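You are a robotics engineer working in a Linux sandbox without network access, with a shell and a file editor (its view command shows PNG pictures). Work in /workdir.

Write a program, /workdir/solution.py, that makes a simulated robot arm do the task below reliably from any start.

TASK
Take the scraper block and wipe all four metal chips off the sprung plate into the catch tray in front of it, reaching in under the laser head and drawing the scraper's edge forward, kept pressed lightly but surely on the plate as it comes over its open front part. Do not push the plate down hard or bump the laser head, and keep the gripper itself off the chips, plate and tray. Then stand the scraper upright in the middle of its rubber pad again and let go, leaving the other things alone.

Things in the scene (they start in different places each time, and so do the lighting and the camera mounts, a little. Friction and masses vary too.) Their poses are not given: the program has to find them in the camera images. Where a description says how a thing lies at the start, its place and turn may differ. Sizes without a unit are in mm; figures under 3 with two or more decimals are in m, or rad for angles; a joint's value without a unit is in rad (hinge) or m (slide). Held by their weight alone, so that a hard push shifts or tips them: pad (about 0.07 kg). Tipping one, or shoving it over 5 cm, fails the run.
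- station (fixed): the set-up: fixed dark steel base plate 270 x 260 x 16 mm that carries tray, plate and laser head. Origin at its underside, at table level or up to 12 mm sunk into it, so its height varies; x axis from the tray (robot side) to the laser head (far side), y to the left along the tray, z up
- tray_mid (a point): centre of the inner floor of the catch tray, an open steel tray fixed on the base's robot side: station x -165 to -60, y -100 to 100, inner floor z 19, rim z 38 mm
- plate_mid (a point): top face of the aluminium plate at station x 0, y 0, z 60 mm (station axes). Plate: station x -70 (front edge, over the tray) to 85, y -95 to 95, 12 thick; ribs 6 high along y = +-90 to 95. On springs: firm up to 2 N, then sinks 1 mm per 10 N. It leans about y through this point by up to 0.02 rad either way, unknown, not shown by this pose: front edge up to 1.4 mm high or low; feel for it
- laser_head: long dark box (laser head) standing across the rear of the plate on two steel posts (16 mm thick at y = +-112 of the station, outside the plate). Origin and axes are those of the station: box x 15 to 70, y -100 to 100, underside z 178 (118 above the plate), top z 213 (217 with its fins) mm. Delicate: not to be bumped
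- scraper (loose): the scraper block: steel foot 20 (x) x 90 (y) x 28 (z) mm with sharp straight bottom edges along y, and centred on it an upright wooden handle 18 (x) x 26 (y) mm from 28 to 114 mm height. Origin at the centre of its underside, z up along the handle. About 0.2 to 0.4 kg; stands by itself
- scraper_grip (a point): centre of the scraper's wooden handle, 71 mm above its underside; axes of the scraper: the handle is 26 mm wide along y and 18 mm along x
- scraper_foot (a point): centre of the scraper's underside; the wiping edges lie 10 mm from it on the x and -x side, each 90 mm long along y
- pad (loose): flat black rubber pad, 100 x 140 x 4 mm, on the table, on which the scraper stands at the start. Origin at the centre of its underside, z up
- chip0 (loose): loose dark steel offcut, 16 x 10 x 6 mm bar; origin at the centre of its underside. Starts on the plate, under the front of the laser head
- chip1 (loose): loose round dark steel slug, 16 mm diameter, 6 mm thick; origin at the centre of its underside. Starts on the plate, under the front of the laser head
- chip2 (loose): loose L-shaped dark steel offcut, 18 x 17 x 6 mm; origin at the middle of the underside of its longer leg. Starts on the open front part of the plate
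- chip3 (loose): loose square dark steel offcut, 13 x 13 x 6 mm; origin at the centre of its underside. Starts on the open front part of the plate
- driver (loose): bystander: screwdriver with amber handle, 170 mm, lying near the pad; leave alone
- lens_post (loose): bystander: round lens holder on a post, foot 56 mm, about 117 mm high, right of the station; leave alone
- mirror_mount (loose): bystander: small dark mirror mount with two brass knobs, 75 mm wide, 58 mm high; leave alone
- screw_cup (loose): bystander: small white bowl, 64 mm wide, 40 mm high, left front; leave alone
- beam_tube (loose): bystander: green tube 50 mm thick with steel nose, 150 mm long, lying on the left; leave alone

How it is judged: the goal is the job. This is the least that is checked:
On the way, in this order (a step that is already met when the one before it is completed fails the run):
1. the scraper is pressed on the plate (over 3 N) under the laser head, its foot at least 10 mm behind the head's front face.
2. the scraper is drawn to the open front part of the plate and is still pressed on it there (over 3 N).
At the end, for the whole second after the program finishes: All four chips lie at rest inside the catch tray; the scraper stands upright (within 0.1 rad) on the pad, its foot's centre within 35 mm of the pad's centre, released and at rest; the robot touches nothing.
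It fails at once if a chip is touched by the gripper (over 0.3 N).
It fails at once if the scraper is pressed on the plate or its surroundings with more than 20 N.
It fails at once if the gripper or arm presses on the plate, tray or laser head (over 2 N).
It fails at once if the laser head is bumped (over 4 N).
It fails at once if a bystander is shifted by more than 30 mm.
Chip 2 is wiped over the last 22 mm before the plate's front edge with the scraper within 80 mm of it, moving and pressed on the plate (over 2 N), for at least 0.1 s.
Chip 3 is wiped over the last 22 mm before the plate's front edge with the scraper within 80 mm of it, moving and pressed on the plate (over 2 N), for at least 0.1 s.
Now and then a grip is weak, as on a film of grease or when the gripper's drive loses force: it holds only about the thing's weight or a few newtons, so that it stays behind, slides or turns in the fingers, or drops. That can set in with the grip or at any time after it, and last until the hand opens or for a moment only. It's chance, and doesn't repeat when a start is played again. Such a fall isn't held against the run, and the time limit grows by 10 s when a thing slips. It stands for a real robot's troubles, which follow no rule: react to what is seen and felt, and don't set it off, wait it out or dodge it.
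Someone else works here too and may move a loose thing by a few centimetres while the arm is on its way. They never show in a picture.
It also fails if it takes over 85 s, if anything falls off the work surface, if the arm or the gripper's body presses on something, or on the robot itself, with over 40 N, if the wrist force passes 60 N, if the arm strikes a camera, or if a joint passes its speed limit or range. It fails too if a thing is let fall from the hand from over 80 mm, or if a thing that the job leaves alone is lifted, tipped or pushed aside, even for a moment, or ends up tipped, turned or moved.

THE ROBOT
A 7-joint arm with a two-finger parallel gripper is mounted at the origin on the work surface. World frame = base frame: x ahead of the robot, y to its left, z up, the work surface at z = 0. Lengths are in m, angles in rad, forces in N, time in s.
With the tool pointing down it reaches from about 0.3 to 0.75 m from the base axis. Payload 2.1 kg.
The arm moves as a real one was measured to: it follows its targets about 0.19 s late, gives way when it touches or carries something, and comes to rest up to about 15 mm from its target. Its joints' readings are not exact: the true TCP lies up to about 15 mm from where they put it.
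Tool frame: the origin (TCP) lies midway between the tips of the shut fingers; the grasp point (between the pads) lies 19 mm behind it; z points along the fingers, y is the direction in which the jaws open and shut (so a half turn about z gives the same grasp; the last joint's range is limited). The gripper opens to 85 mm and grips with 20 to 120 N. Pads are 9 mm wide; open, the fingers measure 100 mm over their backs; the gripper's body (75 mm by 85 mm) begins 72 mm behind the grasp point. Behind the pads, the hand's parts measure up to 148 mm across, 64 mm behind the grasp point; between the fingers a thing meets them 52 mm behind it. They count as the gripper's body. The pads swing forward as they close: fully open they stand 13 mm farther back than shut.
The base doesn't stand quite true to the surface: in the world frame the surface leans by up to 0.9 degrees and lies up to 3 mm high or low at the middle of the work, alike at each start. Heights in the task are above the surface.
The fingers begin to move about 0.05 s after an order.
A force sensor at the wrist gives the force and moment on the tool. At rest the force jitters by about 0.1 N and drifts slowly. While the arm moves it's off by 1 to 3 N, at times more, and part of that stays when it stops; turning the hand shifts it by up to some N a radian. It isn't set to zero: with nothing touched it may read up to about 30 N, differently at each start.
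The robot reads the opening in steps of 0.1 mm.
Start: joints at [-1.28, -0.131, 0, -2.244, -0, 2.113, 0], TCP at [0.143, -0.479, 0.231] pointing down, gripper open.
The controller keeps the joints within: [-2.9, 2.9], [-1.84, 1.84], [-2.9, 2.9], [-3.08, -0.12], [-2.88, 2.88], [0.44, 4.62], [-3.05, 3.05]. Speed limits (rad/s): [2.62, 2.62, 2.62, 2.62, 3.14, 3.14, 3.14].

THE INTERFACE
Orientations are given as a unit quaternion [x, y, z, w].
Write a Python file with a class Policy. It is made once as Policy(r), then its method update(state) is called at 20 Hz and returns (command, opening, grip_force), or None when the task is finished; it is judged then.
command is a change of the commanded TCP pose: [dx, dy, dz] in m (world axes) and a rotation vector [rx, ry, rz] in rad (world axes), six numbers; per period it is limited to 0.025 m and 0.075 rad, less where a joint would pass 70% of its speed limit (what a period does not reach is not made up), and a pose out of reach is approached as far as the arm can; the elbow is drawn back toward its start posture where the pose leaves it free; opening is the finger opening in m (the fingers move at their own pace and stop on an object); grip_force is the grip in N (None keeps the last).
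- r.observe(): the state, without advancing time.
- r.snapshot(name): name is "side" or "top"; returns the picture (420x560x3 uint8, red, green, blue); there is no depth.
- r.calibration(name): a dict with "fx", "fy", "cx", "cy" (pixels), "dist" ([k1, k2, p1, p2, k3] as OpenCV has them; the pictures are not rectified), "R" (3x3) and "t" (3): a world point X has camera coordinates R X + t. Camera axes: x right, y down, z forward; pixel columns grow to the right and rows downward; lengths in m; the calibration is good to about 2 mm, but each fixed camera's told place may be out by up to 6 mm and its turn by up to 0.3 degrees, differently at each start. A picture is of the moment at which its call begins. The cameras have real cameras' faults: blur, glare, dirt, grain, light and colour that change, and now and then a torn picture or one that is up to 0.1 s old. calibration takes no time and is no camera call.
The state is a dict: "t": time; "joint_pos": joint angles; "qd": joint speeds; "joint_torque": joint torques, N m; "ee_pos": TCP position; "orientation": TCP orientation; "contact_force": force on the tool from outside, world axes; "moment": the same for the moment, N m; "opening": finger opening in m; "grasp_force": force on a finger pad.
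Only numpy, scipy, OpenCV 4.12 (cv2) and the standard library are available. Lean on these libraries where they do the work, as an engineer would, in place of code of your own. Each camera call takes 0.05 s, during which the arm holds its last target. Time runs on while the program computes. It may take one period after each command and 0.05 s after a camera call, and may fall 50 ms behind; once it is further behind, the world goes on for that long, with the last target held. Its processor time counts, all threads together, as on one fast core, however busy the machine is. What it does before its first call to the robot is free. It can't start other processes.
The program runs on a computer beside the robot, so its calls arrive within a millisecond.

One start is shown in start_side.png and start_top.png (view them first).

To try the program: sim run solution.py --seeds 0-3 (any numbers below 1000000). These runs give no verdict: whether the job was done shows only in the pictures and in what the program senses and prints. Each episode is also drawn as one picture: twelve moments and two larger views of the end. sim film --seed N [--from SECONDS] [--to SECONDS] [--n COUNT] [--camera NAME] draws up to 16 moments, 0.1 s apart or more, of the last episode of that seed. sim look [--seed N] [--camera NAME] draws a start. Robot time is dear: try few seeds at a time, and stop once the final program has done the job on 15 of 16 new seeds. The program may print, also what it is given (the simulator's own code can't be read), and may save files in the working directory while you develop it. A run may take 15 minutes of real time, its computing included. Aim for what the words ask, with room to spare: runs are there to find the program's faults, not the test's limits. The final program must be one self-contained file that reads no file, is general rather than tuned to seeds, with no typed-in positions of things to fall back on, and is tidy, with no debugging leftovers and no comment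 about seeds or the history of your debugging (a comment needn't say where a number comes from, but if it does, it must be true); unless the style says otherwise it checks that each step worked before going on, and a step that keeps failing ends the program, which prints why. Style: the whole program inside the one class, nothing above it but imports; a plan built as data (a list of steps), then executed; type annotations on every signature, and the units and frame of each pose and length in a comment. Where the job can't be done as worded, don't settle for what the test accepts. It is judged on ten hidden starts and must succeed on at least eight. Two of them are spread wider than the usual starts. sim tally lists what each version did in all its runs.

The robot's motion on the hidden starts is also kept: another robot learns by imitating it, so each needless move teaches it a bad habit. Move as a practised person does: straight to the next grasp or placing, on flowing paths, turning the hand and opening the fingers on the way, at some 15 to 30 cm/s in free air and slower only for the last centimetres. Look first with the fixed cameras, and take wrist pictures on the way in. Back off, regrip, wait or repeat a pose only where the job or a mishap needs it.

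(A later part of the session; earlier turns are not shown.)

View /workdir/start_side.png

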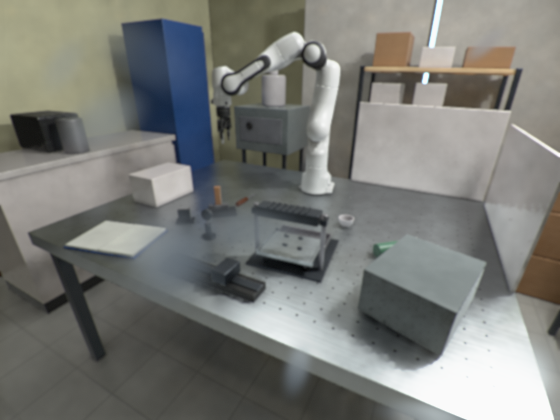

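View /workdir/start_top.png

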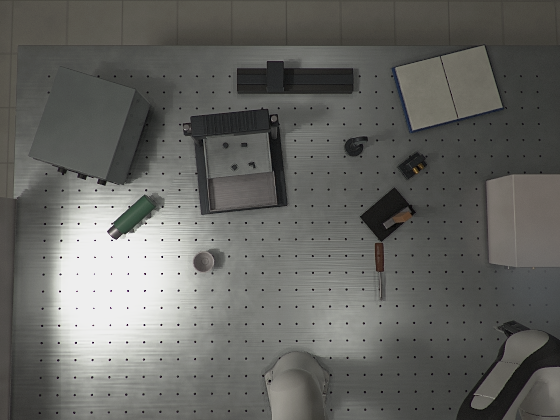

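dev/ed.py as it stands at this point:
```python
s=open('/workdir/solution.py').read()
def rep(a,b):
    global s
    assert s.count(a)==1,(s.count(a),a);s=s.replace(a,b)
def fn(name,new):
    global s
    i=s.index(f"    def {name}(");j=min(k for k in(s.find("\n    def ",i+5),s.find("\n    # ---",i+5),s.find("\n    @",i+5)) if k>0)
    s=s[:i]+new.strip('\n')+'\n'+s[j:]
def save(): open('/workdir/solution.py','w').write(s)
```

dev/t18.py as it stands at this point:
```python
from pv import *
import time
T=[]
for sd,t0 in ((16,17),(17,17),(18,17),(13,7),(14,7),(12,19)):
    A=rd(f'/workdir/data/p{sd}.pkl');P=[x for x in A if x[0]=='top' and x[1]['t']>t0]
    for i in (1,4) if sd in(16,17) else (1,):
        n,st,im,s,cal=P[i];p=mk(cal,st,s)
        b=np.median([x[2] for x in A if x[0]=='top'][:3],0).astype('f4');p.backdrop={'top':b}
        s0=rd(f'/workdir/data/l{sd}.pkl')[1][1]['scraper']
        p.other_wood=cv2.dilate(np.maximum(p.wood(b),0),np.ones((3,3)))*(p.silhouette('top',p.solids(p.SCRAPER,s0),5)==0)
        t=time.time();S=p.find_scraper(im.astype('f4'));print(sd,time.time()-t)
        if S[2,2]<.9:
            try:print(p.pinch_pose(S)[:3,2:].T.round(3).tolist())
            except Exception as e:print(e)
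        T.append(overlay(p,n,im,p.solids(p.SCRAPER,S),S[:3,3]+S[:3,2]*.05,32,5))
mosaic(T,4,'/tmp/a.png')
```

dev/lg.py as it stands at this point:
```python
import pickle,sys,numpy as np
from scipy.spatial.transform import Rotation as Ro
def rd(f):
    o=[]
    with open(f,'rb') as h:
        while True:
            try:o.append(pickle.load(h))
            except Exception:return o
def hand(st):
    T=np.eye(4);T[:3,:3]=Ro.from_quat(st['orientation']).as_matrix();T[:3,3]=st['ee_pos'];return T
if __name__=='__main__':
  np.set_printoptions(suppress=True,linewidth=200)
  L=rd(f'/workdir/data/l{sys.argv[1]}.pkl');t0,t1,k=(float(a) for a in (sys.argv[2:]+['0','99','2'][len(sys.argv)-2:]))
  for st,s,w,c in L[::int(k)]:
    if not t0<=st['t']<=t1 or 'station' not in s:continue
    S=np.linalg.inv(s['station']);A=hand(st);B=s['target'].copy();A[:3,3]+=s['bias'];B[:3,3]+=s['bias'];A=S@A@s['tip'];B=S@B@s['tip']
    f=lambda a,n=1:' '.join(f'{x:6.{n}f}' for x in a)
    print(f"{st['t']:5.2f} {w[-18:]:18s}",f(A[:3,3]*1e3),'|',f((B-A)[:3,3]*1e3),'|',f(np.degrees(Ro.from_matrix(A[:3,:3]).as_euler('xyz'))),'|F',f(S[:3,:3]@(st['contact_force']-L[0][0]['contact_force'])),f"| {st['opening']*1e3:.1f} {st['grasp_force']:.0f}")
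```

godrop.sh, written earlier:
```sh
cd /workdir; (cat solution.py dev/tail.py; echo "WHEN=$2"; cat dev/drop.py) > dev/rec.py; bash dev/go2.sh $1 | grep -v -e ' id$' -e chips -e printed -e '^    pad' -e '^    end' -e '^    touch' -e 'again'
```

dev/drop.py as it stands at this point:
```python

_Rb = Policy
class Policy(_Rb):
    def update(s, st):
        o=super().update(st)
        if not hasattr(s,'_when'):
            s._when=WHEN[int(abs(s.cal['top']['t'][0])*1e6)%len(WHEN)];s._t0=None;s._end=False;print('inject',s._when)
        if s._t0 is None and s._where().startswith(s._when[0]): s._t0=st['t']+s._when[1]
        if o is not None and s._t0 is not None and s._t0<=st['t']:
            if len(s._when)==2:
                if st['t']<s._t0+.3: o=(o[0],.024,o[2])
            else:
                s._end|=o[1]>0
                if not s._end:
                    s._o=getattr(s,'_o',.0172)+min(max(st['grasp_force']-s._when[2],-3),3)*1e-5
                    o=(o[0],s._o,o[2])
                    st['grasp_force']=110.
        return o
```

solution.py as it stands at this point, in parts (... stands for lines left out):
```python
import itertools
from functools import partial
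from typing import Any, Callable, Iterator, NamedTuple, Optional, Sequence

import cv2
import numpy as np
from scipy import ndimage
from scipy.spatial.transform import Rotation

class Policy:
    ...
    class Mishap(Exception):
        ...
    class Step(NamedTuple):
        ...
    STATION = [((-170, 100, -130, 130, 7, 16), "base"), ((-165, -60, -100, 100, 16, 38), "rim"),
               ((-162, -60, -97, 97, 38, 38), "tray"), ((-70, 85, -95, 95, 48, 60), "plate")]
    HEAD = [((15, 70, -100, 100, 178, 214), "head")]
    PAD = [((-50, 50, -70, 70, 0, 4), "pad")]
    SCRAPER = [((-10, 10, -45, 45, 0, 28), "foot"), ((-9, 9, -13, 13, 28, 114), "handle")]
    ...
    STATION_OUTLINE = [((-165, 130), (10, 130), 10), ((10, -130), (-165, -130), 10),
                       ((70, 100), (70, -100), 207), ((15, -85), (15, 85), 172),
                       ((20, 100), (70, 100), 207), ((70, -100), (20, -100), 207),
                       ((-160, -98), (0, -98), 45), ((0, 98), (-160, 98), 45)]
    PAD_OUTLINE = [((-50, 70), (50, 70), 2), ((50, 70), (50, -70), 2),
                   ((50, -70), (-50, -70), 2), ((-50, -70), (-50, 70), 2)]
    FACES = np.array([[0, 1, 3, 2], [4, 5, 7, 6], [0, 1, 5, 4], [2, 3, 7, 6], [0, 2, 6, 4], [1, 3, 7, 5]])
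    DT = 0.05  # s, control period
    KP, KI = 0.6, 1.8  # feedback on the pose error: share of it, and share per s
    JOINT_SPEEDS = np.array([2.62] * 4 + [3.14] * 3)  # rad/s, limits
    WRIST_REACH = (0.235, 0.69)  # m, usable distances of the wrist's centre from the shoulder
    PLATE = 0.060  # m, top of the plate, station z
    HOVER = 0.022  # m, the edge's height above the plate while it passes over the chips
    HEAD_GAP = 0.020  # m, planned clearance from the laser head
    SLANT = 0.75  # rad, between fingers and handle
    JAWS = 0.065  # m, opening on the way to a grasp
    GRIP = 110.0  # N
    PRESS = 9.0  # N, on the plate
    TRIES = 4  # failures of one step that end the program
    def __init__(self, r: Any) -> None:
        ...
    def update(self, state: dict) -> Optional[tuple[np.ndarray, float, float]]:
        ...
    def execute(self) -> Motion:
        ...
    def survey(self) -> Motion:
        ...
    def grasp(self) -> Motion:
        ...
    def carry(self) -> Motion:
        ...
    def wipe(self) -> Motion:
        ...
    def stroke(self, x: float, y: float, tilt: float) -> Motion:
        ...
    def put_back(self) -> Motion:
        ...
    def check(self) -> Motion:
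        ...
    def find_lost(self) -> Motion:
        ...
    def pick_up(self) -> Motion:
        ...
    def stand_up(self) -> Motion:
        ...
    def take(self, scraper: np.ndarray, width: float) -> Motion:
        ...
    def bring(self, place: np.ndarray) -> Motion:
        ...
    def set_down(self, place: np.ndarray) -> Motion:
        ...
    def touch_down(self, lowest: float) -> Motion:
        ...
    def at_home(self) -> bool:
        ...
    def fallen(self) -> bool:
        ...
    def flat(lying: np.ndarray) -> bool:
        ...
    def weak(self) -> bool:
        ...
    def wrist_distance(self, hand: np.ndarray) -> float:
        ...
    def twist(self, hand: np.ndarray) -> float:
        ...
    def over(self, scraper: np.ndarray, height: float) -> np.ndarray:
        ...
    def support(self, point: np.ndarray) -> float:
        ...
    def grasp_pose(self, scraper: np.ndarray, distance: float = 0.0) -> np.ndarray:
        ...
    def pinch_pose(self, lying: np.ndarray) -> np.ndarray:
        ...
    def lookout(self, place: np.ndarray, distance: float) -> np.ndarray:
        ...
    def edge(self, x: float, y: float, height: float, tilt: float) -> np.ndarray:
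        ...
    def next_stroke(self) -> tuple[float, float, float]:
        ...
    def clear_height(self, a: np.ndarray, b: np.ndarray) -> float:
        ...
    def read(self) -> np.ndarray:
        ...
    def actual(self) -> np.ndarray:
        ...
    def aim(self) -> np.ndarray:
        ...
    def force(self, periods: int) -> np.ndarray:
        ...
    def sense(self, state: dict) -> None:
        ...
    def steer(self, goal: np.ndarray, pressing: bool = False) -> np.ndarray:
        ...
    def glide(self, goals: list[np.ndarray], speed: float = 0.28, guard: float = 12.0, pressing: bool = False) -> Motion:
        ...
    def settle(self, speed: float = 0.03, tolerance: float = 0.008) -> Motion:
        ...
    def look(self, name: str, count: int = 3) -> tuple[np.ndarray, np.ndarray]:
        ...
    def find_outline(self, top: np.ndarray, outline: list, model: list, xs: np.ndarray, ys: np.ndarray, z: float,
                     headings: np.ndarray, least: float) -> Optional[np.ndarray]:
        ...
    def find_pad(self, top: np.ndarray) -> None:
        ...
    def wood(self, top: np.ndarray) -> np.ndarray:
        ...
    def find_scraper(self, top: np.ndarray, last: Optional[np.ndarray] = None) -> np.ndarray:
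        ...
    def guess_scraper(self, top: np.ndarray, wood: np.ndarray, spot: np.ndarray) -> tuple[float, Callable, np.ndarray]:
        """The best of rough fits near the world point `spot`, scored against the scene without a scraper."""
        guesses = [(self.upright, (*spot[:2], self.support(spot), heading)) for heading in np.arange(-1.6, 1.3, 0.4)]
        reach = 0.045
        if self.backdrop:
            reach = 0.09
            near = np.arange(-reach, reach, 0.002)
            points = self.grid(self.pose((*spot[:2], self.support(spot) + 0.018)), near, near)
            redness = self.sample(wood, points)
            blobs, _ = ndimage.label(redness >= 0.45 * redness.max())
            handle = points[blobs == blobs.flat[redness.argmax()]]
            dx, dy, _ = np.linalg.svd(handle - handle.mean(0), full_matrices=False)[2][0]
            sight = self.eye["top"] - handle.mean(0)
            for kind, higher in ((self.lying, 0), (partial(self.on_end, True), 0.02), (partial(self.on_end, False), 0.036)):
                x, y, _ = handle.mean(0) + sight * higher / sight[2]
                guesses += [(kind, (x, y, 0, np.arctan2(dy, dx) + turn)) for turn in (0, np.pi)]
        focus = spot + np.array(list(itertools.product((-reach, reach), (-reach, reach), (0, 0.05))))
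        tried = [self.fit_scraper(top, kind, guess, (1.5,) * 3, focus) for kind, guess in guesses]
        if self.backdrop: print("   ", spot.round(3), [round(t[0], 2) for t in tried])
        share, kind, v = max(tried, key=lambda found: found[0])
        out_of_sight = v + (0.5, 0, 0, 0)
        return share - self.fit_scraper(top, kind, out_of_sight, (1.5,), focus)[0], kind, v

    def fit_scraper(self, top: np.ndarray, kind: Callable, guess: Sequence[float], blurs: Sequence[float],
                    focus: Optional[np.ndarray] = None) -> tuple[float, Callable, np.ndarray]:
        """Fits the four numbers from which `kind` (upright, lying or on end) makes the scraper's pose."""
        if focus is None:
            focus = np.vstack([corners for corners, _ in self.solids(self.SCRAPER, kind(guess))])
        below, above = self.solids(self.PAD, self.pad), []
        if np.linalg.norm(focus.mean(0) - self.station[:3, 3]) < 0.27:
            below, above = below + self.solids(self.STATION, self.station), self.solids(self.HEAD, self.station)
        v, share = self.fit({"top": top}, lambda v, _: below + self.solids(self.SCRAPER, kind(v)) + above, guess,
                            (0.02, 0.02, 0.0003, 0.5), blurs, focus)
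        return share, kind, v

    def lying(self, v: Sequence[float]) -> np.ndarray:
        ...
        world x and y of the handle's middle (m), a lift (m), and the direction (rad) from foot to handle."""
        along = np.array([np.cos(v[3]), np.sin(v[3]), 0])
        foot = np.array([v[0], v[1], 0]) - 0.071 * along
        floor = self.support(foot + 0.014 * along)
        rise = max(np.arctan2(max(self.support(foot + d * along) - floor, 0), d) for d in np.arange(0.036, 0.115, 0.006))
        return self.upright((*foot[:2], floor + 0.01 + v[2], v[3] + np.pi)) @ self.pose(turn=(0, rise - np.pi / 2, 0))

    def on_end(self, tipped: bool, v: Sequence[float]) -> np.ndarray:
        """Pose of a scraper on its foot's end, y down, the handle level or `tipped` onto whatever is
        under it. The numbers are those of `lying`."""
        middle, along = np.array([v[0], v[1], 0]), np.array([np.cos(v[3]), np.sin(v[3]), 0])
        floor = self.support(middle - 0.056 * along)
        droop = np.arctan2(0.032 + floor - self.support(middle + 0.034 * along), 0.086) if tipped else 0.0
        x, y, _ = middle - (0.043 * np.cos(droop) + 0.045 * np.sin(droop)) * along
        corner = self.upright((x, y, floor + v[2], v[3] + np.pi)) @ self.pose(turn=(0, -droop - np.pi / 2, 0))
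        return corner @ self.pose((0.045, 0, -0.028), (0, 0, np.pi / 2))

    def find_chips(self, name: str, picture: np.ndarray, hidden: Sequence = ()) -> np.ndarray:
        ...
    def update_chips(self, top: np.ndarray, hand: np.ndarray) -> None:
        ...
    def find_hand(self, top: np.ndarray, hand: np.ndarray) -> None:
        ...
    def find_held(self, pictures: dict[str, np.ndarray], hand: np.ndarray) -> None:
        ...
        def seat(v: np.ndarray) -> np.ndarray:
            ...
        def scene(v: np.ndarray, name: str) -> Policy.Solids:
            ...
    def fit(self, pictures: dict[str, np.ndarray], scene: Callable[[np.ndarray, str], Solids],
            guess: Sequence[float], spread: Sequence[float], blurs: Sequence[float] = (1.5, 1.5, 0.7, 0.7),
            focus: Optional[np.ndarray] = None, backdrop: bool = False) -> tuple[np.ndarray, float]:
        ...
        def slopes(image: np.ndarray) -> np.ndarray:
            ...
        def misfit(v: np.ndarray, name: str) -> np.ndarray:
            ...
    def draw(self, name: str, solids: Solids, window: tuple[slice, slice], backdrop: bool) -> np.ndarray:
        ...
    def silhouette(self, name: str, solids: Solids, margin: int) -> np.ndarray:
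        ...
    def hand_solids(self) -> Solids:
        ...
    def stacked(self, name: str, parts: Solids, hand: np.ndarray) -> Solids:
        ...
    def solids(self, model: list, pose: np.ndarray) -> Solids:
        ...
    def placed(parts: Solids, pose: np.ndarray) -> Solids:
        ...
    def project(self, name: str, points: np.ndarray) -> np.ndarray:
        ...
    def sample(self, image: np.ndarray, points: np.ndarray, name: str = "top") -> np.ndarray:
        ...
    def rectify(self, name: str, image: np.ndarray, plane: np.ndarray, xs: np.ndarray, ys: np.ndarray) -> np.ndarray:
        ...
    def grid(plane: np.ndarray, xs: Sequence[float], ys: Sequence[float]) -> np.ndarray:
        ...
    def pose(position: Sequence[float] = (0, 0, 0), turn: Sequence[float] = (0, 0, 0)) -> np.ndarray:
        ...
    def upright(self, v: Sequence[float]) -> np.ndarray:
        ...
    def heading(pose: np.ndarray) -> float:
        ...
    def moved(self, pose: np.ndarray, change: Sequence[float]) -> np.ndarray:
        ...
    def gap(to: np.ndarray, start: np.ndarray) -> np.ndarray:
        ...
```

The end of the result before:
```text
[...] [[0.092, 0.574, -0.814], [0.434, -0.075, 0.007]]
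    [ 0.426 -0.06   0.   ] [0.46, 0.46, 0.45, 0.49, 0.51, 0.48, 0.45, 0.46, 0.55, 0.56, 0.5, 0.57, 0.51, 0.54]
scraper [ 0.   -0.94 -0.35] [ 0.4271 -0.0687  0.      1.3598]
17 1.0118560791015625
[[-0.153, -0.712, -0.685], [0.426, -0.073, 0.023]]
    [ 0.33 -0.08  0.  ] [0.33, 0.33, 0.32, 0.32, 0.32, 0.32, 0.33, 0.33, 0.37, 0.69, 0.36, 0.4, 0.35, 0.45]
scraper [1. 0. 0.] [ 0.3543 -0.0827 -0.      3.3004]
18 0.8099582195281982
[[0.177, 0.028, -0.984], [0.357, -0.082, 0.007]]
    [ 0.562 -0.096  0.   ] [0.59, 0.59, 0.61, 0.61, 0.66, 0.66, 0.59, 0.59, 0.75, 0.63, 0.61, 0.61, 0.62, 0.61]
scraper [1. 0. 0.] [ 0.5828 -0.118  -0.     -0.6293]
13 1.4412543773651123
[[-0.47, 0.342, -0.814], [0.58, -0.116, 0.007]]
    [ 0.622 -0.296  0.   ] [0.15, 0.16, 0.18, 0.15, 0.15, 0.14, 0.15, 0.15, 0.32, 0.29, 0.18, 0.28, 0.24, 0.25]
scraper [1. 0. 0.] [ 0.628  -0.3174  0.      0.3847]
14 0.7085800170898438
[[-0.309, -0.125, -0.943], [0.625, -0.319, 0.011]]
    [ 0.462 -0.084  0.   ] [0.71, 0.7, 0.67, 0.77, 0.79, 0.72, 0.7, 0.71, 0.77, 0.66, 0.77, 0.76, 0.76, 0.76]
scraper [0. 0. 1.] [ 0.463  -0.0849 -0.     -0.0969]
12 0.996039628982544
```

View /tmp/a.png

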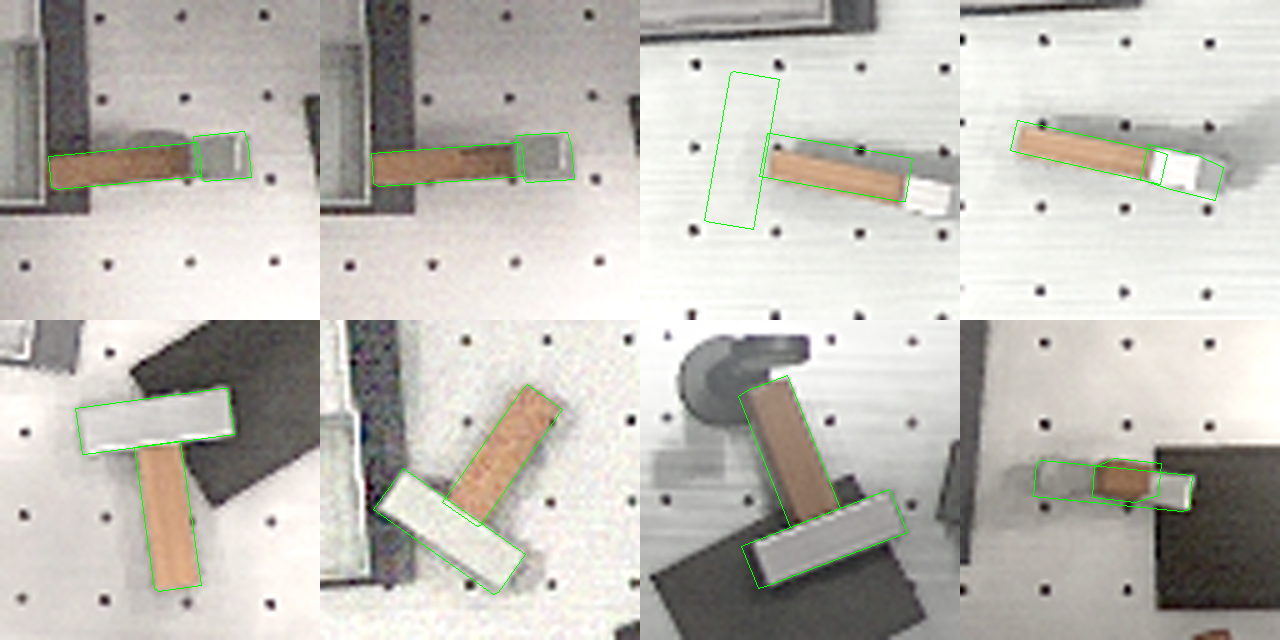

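```bash
cd /workdir/dev; cp ../solution.py old_v11.py; OMP_NUM_THREADS=1 python3 - <<'E'
from ed import *
rep('''        below, above = self.solids(self.PAD, self.pad), []
        if np.linalg.norm(focus.mean(0) - self.station[:3, 3]) < 0.27:
            below, above = below + self.solids(self.STATION, self.station), self.solids(self.HEAD, self.station)
        v, share = self.fit({"top": top}, lambda v, _: below + self.solids(self.SCRAPER, kind(v)) + above, guess,
                            (0.02, 0.02, 0.0003, 0.5), blurs, focus)
''','''        below, above = self.solids(self.PAD, self.pad), []
        away = bool(self.backdrop) and np.linalg.norm(self.gap(self.pad, self.pose(focus.mean(0)))[:2]) > 0.07
        if away: above = [(c, None) for c, _ in self.solids(self.HEAD, self.station)]
        elif np.linalg.norm(focus.mean(0) - self.station[:3, 3]) < 0.27:
            below, above = below + self.solids(self.STATION, self.station), self.solids(self.HEAD, self.station)
        v, share = self.fit({"top": top}, lambda v, _: below + self.solids(self.SCRAPER, kind(v)) + above, guess,
                            (0.02, 0.02, 0.0003, 0.5), blurs, focus, away)
''')
save()
E
OMP_NUM_THREADS=1 python3 t18.py
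```

```text
    [ 0.498 -0.148  0.   ] [0.57, 0.49, 0.46, 0.52, 0.68, 0.66, 0.48, 0.54, 0.66, 0.71, 0.69, 0.74, 0.69, 0.74]
scraper [ 0. -1.  0.] [ 0.5019 -0.1567 -0.      1.6417]
16 1.3564727306365967
[[0.031, -0.443, -0.896], [0.502, -0.16, 0.039]]
    [ 0.498 -0.152  0.   ] [0.62, 0.56, 0.53, 0.59, 0.7, 0.67, 0.53, 0.61, 0.64, 0.72, 0.72, 0.78, 0.73, 0.78]
scraper [ 0.   -0.97 -0.25] [ 0.5041 -0.1617 -0.      1.596 ]
16 0.8379552364349365
[[0.017, -0.655, -0.756], [0.504, -0.166, 0.028]]
    [ 0.426 -0.072  0.   ] [0.69, 0.69, 0.7, 0.74, 0.74, 0.71, 0.69, 0.69, 0.78, 0.76, 0.74, 0.78, 0.74, 0.76]
scraper [ 0.   -0.94 -0.35] [ 0.4258 -0.0784  0.      1.3606]
17 0.7803499698638916
[[-0.152, -0.713, -0.685], [0.425, -0.083, 0.023]]
    [ 0.426 -0.06   0.   ] [0.69, 0.7, 0.68, 0.72, 0.73, 0.7, 0.69, 0.69, 0.77, 0.76, 0.72, 0.8, 0.72, 0.77]
scraper [ 0.   -0.94 -0.35] [ 4.2570e-01 -6.8900e-02  1.0000e-04  1.3849e+00]
17 0.7694571018218994
[[-0.135, -0.716, -0.685], [0.425, -0.074, 0.023]]
    [ 0.33 -0.08  0.  ] [0.54, 0.53, 0.52, 0.51, 0.52, 0.52, 0.52, 0.53, 0.56, 0.88, 0.55, 0.58, 0.55, 0.63]
scraper [1. 0. 0.] [ 0.3541 -0.082   0.      3.2945]
18 1.2866389751434326
[[0.177, 0.027, -0.984], [0.357, -0.081, 0.007]]
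    [ 0.562 -0.096  0.   ] [0.74, 0.74, 0.77, 0.76, 0.81, 0.81, 0.74, 0.74, 0.88, 0.78, 0.76, 0.76, 0.77, 0.76]
scraper [1. 0. 0.] [ 0.5832 -0.1182 -0.     -0.6171]
13 0.784517765045166
[[-0.474, 0.336, -0.814], [0.581, -0.117, 0.007]]
    [ 0.622 -0.296  0.   ] [0.74, 0.7, 0.71, 0.73, 0.72, 0.67, 0.71, 0.72, 0.93, 0.66, 0.77, 0.74, 0.82, 0.73]
scraper [1. 0. 0.] [ 6.278e-01 -3.168e-01  1.000e-04  3.929e-01]
14 0.7917153835296631
[[-0.308, -0.128, -0.943], [0.625, -0.318, 0.011]]
    [ 0.462 -0.084  0.   ] [0.85, 0.85, 0.83, 0.91, 0.93, 0.87, 0.84, 0.85, 0.89, 0.75, 0.91, 0.91, 0.9, 0.9]
scraper [0. 0. 1.] [ 0.4634 -0.0847  0.     -0.109 ]
12 0.7165169715881348
```

```bash
cd /workdir/dev; OMP_NUM_THREADS=1 python3 - <<'E'
from ed import *
rep('''from functools import partial
''','')
rep('''        below, above = self.solids(self.PAD, self.pad), []
        away = bool(self.backdrop) and np.linalg.norm(self.gap(self.pad, self.pose(focus.mean(0)))[:2]) > 0.07
        if away: above = [(c, None) for c, _ in self.solids(self.HEAD, self.station)]
        elif np.linalg.norm(focus.mean(0) - self.station[:3, 3]) < 0.27:
            below, above = below + self.solids(self.STATION, self.station), self.solids(self.HEAD, self.station)
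        v, share = self.fit({"top": top}, lambda v, _: below + self.solids(self.SCRAPER, kind(v)) + above, guess,
                            (0.02, 0.02, 0.0003, 0.5), blurs, focus, away)
''','''        pad, head = self.solids(self.PAD, self.pad), [(c, None) for c, _ in self.solids(self.HEAD, self.station)]
        off_pad = bool(self.backdrop) and np.linalg.norm((focus.mean(0) - self.pad[:3, 3])[:2]) > 0.07
        v, share = self.fit({"top": top}, lambda v, _: pad + self.solids(self.SCRAPER, kind(v)) + head, guess,
                            (0.02, 0.02, 0.0003, 0.5), blurs, focus, backdrop=off_pad)
''')
rep("((self.lying, 0), (partial(self.on_end, True), 0.02), (partial(self.on_end, False), 0.036))","((self.lying, 0), (self.on_end, 0.02))")
rep('''    def on_end(self, tipped: bool, v: Sequence[float]) -> np.ndarray:
        """Pose of a scraper on its foot's end, y down, the handle level or `tipped` onto whatever is
        under it. The numbers are those of `lying`."""''','''    def on_end(self, v: Sequence[float]) -> np.ndarray:
        """Pose of a scraper on its foot's end, y down, the handle tipped onto whatever is under it.
        The numbers are those of `lying`."""''')
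rep(", 0.086) if tipped else 0.0",", 0.086)")
save()
E
OMP_NUM_THREADS=1 python3 t18.py | grep scraper; cat t17.py | head -30
cd ..; sed -i "s/s._o=getattr(s,'_o',.0172)+min(max(st\['grasp_force'\]-s._when\[2\],-3),3)\*1e-5/s._o=getattr(s,'_o',.0172)+min(max(st['grasp_force']-s._when[2],-3),3)*1e-5;s._end|=st['grasp_force']<.3 and s._o<.017/" dev/drop.py; bash dev/godrop.sh 16-17 "[('wipe',1.0,4)]"
```

```text
scraper [ 0.   -0.97 -0.25] [ 0.5029 -0.1624 -0.      1.6211]
scraper [ 0.   -0.97 -0.25] [ 0.5041 -0.1617 -0.      1.596 ]
scraper [ 0.   -0.94 -0.35] [ 0.4258 -0.0784  0.      1.3606]
scraper [ 0.   -0.94 -0.35] [ 4.2570e-01 -6.8900e-02  1.0000e-04  1.3849e+00]
scraper [1. 0. 0.] [ 0.3541 -0.082   0.      3.2945]
scraper [1. 0. 0.] [ 0.5832 -0.1182 -0.     -0.6171]
scraper [1. 0. 0.] [ 6.278e-01 -3.168e-01  1.000e-04  3.929e-01]
scraper [0. 0. 1.] [ 0.4634 -0.0847  0.     -0.109 ]
# offline replay of survey and the standing-scraper looks on recorded pictures
from pv import *
import time
class R:
    def __init__(s,P): s.P=P;s.i=0
    def calibration(s,n): return s.P[0][4][n]
    def observe(s): return s.P[s.i][1]
    def snapshot(s,n): s.i+=1;return s.P[s.i-1][2]
def surveyed(P):
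    p=Policy(R(P));next(p.survey());return p
if __name__=='__main__':
  for i in sys.argv[1:]:
    print('==',i);P=rd(f'../data/p{i}.pkl');t=time.process_time();p=surveyed(P);t1=time.process_time()
    for k in (6,len(P)-3):
        top=np.median([x[2] for x in P[k:k+3]],0).astype('f4');t2=time.process_time();p.find_pad(top);t3=time.process_time();p.find_scraper(top,p.scraper if k==6 else p.upright((*p.pad[:2,3],.004,np.clip(p.heading(p.scraper),-.7,.3))))
        print('   t',round(t1-t,2),round(t3-t2,3),round(time.process_time()-t3,3))
seed 16: ran (49.57 s, 1.32 s of it while the program computed)
  peaks (forces smoothed over 0.04 s; joint_speed as a share of its limit): {'wrist_N': 7.27, 'joint_speed': 0.52}
    scraper [0. 0. 1.] [ 0.4926 -0.3449  0.0039  0.2276]
    inject ('wipe', 1.0, 4)
    hand [-0.0021 -0.0004 -0.0001] 0.75
    held [-0.0045  0.0008  0.0008  0.0048  0.0015  0.0103] 0.58
    12.1 s, wipe: the grip has gone weak
    down -0.0291
    17.7 s, set down to regrip: the scraper was not felt to touch the pad
    hand [-0.0026  0.0003 -0.0016] 0.73
        [ 0.498 -0.156  0.   ] [0.64, 0.61, 0.55, 0.59, 0.74, 0.74, 0.57, 0.64, 0.73, 0.64, 0.75, 0.72]
    scraper [ 0.   -0.97 -0.25] [ 0.5001 -0.1616  0.      1.6559]
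    down -0.0001
    hand [-0.0022 -0.0016 -0.003 ] 0.71
    held [-0.003   0.0007  0.0052  0.0004 -0.0001  0.0131] 0.6
    down 0.0027
    Done: the plate is clear and the scraper stands on its pad.
seed 17: ran (50.9 s, 1.85 s of it while the program computed)
  peaks (forces smoothed over 0.04 s; joint_speed as a share of its limit): {'wrist_N': 6.43, 'joint_speed': 0.42}
    scraper [0. 0. 1.] [ 0.3837 -0.3106  0.0039 -0.075 ]
    inject ('wipe', 1.0, 4)
    hand [-0.0028  0.0109 -0.0008] 0.73
    held [-0.0051  0.0107 -0.0041  0.0058 -0.0009  0.0114] 0.54
    12.5 s, wipe: the grip has gone weak
    down -0.0286
    18.5 s, set down to regrip: the scraper was not felt to touch the pad
    hand [-0.0022  0.0105 -0.001 ] 0.7
        [ 0.43  -0.068  0.   ] [0.7, 0.71, 0.7, 0.75, 0.74, 0.7, 0.69, 0.68, 0.77, 0.76, 0.74, 0.79]
    scraper [ 0.   -0.94 -0.35] [ 0.4304 -0.0773  0.      1.2973]
    down 0.0023
    hand [-0.0033  0.0093 -0.0025] 0.7
    held [-0.0058  0.0099 -0.0011  0.0047  0.0017 -0.0303] 0.53
    down -0.0006
    Done: the plate is clear and the scraper stands on its pad.
seed 16 drawn, picture: /workdir/pics/film_69_16.png
seed 17 drawn, picture: /workdir/pics/film_69_17.png
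2 run
```

```bash
cd /workdir; sed -i 's/if st\[.t.\]<s._t0+.3: o=(o\[0\],.024,o\[2\])/if st["t"]<s._t0+.6: o=(o[0],.035,o[2])/' dev/drop.py; bash dev/godrop.sh 19 "[('wipe',2.0)]"; bash dev/godrop.sh 20 "[('wipe',3.4)]";  bash dev/godrop.sh 21 "[('wipe',5.2)]"
```

```text
seed 19: ran (23.92 s, 0.57 s of it while the program computed)
  peaks (forces smoothed over 0.04 s; joint_speed as a share of its limit): {'wrist_N': 8.49, 'joint_speed': 0.31}
    scraper [0. 0. 1.] [ 0.4841 -0.1884  0.0036 -0.2202]
    inject ('wipe', 2.0)
    hand [ 0.0067  0.0112 -0.0019] 0.79
    held [0.0023 0.0085 0.0045 0.0003 0.0022 0.0019] 0.62
    down -0.0012
    Done: the plate is clear and the scraper stands on its pad.
seed 19 drawn, picture: /workdir/pics/film_70_19.png
1 run
seed 20: ran (53.12 s, 1.37 s of it while the program computed)
  peaks (forces smoothed over 0.04 s; joint_speed as a share of its limit): {'wrist_N': 8.3, 'joint_speed': 0.54}
    scraper [0. 0. 1.] [ 0.4099 -0.3111  0.0038 -0.0547]
    inject ('wipe', 3.4)
    hand [ 0.0025 -0.0017  0.0003] 0.74
    held [-0.0004 -0.0024  0.0049  0.0028  0.0028  0.0065] 0.66
    10.7 s, wipe: the scraper has left the hand
    hand [ 0.0032 -0.0017  0.0014] 0.74
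        [ 0.526 -0.012  0.   ] [0.75, 0.76, 0.75, 0.73, 0.76, 0.75, 0.75, 0.76, 0.79, 0.8, 0.78, 0.78]
    scraper [1. 0. 0.] [ 0.5478 -0.01   -0.      3.3546]
    down 0.0053
    hand [ 0.0026 -0.0006  0.0027] 0.74
    held [-0.001  -0.0021  0.0034 -0.0001  0.002   0.0109] 0.65
    down 0.0068
    Done: the plate is clear and the scraper stands on its pad.
seed 20 drawn, picture: /workdir/pics/film_71_20.png
1 run
seed 21: ran (49.46 s, 2.01 s of it while the program computed)
  peaks (forces smoothed over 0.04 s; joint_speed as a share of its limit): {'wrist_N': 7.83, 'joint_speed': 0.45}
    scraper [0. 0. 1.] [ 0.4424 -0.1157  0.0043 -0.4622]
    inject ('wipe', 5.2)
    hand [ 0.0035  0.0088 -0.0016] 0.67
    held [ 0.004   0.0084 -0.003   0.0039 -0.0018  0.007 ] 0.5
    12.7 s, wipe: the grip has gone weak
    13.2 s, set down to regrip: the scraper has left the hand
    hand [ 0.004   0.0077 -0.0028] 0.74
        [0.506 0.12  0.   ] [0.45, 0.46, 0.42, 0.44, 0.52, 0.57, 0.48, 0.44, 0.48, 0.83, 0.47, 0.48]
    scraper [0.94 0.   0.33] [0.475  0.1106 0.     3.419 ]
    down 0.0047
    hand [ 0.0049  0.0089 -0.0037] 0.59
        [ 0.422 -0.124  0.   ] [0.49, 0.49, 0.48, 0.48, 0.51, 0.65, 0.65, 0.5, 0.46, 0.47, 0.51, 0.51]
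    scraper [0. 0. 1.] [ 0.4248 -0.1168  0.0042  0.5922]
    held [ 0.0016  0.0041 -0.0051 -0.0003  0.0066  0.0331] 0.44
    down 0.0015
    Done: the plate is clear and the scraper stands on its pad.
seed 21 drawn, picture: /workdir/pics/film_72_21.png
1 run
```

View /workdir/pics/film_72_21.png

```bash
cd /workdir/dev; python3 lg.py 19 7.5 12 4; OMP_NUM_THREADS=1 python3 - <<'E'
from lg import *
np.set_printoptions(suppress=True,linewidth=220,precision=2)
for s in(20,21):
  L=rd(f'../data/l{s}.pkl');print(s)
  P=[l for l in L if 'pick_up' in l[2]][-24:]
  for st,sn,w,c in P[::2]:
    print(f"{st['t']:5.2f}",w[-14:],(st['ee_pos']*1e3).round(),(st['contact_force']-L[0][0]['contact_force']).round(1),round(st['opening']*1e3,1),round(st['grasp_force']))
E
cd ..; sim tally | tail -6
```

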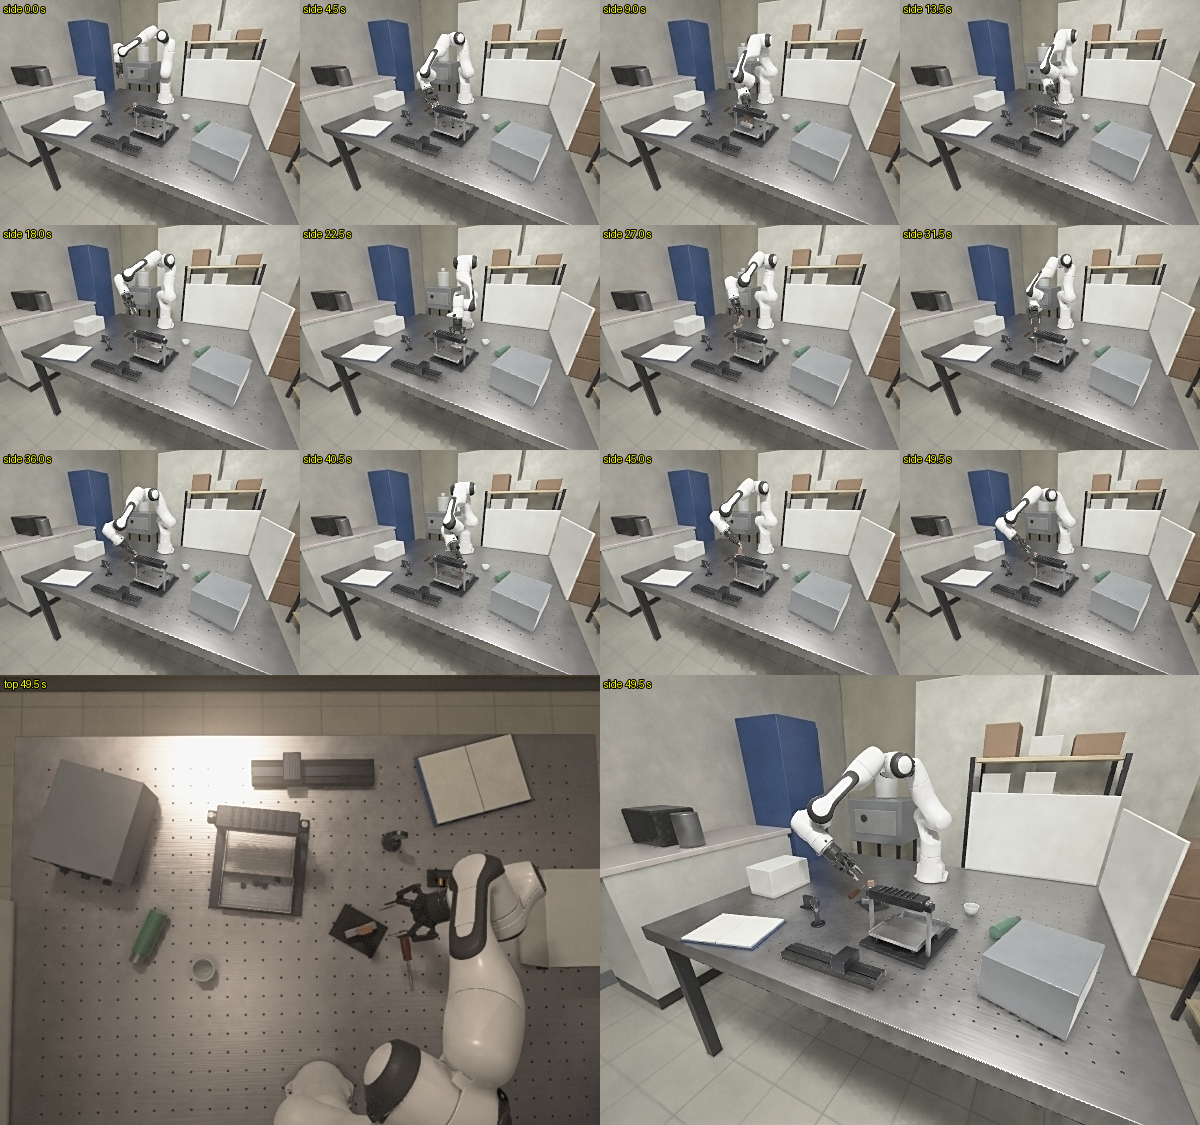

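```text
 7.53 wipe/stroke/glide   -71.1  -40.3  101.3 |   12.7    2.4   -3.0 |   -0.3  -42.5   -0.1 |F   -0.4   -0.6   -2.1 | 15.6 107
 7.72 wipe/stroke/glide   -65.7  -37.0  100.4 |   31.3   -0.7   -6.4 |   -0.5  -42.7    0.3 |F   -1.1   -0.1   -2.6 | 15.6 107
 7.92 wipe/stroke/glide   -40.5  -37.6  100.1 |   35.3    0.2  -11.4 |   -0.9  -43.3    0.5 |F   -1.4   -0.0   -2.8 | 15.6 107
 8.12 wipe/stroke/glide    -8.2  -37.0   95.1 |   28.1   -0.1  -10.9 |    0.0  -43.1   -0.5 |F    1.0    0.0   -0.8 | 15.6 107
 8.32 wipe/stroke/glide    17.0  -36.2   84.9 |   14.9   -0.8   -2.8 |    0.3  -42.5   -0.3 |F   -0.4   -0.1   -2.0 | 15.6 107
 8.53 wipe/stroke          32.7  -36.1   80.1 |   -0.7   -0.9   -0.3 |    0.5  -42.3   -0.4 |F    0.8   -0.3   -3.2 | 15.6 107
 8.72 wipe/stroke          34.8  -37.0   79.6 |   -2.8    0.0   -8.1 |    0.4  -42.3   -0.4 |F   -0.6    0.1   -2.4 | 15.6 107
 8.93 wipe/stroke          33.8  -37.2   76.2 |   -1.8    0.2  -12.1 |    0.4  -42.0   -0.5 |F   -0.4    0.1   -0.2 | 29.1 0
 9.12 wipe/stroke          32.3  -35.8   71.7 |   -0.3   -1.2  -13.8 |    0.6  -41.6   -0.6 |F   -0.9   -0.2    0.2 | 35.1 0
 9.32 wipe/stroke          31.4  -36.3   65.4 |    0.6   -0.7  -13.6 |    0.4  -41.5   -0.3 |F   -0.9    0.5   -0.1 | 35.1 0
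 9.53 wipe/stroke          31.0  -36.8   58.4 |    1.0   -0.2  -13.0 |    0.1  -41.5    0.1 |F   -0.1    0.3    0.0 | 21.5 0
 9.72 wipe/stroke          34.3  -37.1   58.4 |   -5.9    0.1  -16.0 |    0.0  -41.9    0.2 |F   -1.0   -0.2    4.7 | 15.7 107
 9.93 wipe/stroke          34.8  -37.0   58.2 |  -17.8   -0.0  -17.5 |    0.1  -42.1    0.1 |F   -0.8   -0.6    5.3 | 15.7 107
10.12 wipe/stroke          33.3  -36.9   57.3 |  -28.3   -0.1  -16.6 |    0.2  -42.7   -0.2 |F    1.1   -0.3    8.0 | 15.7 108
10.32 wipe/stroke          21.7  -37.6   56.9 |  -28.7    0.6  -15.0 |   -0.1  -42.7   -0.1 |F    1.5   -0.4    8.1 | 15.7 108
10.53 wipe/stroke           2.3  -38.0   56.7 |  -21.3    1.0  -14.2 |   -0.3  -42.1    0.0 |F    0.6    0.1    7.3 | 15.7 108
10.72 wipe/stroke         -13.1  -38.2   56.3 |  -17.9    1.2  -13.6 |   -0.2  -42.0    0.0 |F    0.8    0.2    6.6 | 15.7 108
10.93 wipe/stroke         -25.2  -37.7   55.9 |  -17.8    0.7  -13.2 |   -0.2  -42.0    0.0 |F    1.5   -0.3    6.7 | 15.7 108
11.12 wipe/stroke         -38.2  -37.4   55.5 |  -16.8    0.4  -12.6 |   -0.1  -41.9    0.1 |F    0.8    0.3    7.2 | 15.7 108
11.32 wipe/stroke         -51.7  -37.5   55.2 |  -12.8    0.5  -11.2 |   -0.1  -41.9    0.1 |F    1.9    0.8    7.2 | 15.7 108
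11.53 wipe/glide          -63.3  -37.8   56.7 |   -6.3    0.8   -8.2 |   -0.1  -41.7    0.1 |F    0.6    0.1    6.5 | 15.7 107
11.72 wipe/glide          -70.8  -38.8   57.5 |   -3.9    1.8    6.1 |   -0.3  -41.6    0.2 |F    0.8    0.2    4.1 | 15.6 109
11.93 wipe/glide          -82.7  -39.5   52.4 |    2.0    2.5   29.6 |   -0.3  -40.8   -0.1 |F   -0.8    0.2   -3.3 | 15.6 108
20
18.93 pick_up/glide [535.  -9. 145.] [-0.9 -1.8 -1. ] 52.0 0
19.02 pick_up/glide [534.  -9. 140.] [-1.4 -2.4 -0.7] 52.0 0
19.12 pick_up/glide [533.  -9. 132.] [-2.1 -1.9 -1. ] 52.0 0
19.23 pick_up/glide [535.  -9. 121.] [-1.  -2.2 -1.6] 52.0 0
19.32 pick_up/glide [538. -10. 108.] [-1.  -2.8 -0. ] 52.0 0
19.43 pick_up/glide [542. -10.  95.] [-1.5 -1.5  0.2] 52.0 0
19.52 pick_up/glide [545. -10.  81.] [-0.9 -1.6 -0.6] 52.0 0
19.62 pick_up/glide [547. -10.  70.] [-1.3 -2.3 -1.7] 52.0 0
19.73 pick_up/glide [549. -10.  62.] [-1.  -1.1 -1.9] 52.0 0
19.82 pick_up/take [552.  -9.  59.] [-2.6 -2.   4.4] 52.0 3
19.93 pick_up/take [555.  -9.  61.] [-1.2 -1.2  0.8] 46.1 1
20.02 pick_up/take [556.  -7.  62.] [-1.7 -1.9  4.5] 31.0 4
21
21.64 pick_up/glide [470. 101. 140.] [-0.5  0.3  0.9] 52.0 0
21.74 pick_up/glide [471. 102. 134.] [-0.6  1.   1.9] 52.0 0
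21.84 pick_up/glide [471. 101. 122.] [-0.1  0.7  0.4] 52.0 0
21.94 pick_up/glide [471. 101. 107.] [ 0.2  0.4 -1. ] 52.0 0
22.04 pick_up/glide [471. 101.  93.] [ 0.1  0.3 -0.1] 52.0 0
22.14 pick_up/glide [471. 101.  80.] [-1.  -1.2  0.1] 52.0 0
22.24 pick_up/glide [471. 102.  69.] [-0.9  0.1 -0.6] 52.0 0
22.34 pick_up/glide [472. 102.  60.] [-0.   0.5 -0.6] 52.0 0
22.44 pick_up/glide [473. 103.  54.] [ 0.2 -0.2 -0.2] 52.0 0
22.54 pick_up/take [475. 103.  49.] [-0.3 -0.5 -0.3] 52.0 0
22.64 pick_up/take [476. 103.  46.] [-0.2  0.3 -0.3] 46.1 0
22.74 pick_up/take [477. 103.  46.] [-0.2  0.2 -0.2] 31.0 0
version 11, dev/rec.py: 3 runs, on seeds 16-18; peak wrist force 17 N, highest fall 71 mm, largest shift of a thing to be left alone 0 mm
version 12, dev/rec.py: 2 runs, on seeds 16-17; peak wrist force 7 N, highest fall 60 mm, largest shift of a thing to be left alone 0 mm
version 13, dev/rec.py: 1 runs, on seeds 19; peak wrist force 8 N, highest fall 25 mm, largest shift of a thing to be left alone 0 mm
version 14, dev/rec.py: 1 runs, on seeds 20; peak wrist force 8 N, highest fall 25 mm, largest shift of a thing to be left alone 0 mm
version 15, dev/rec.py: 1 runs, on seeds 21; peak wrist force 8 N, highest fall 20 mm, largest shift of a thing to be left alone 0 mm
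The program as it stands hasn't run.
```

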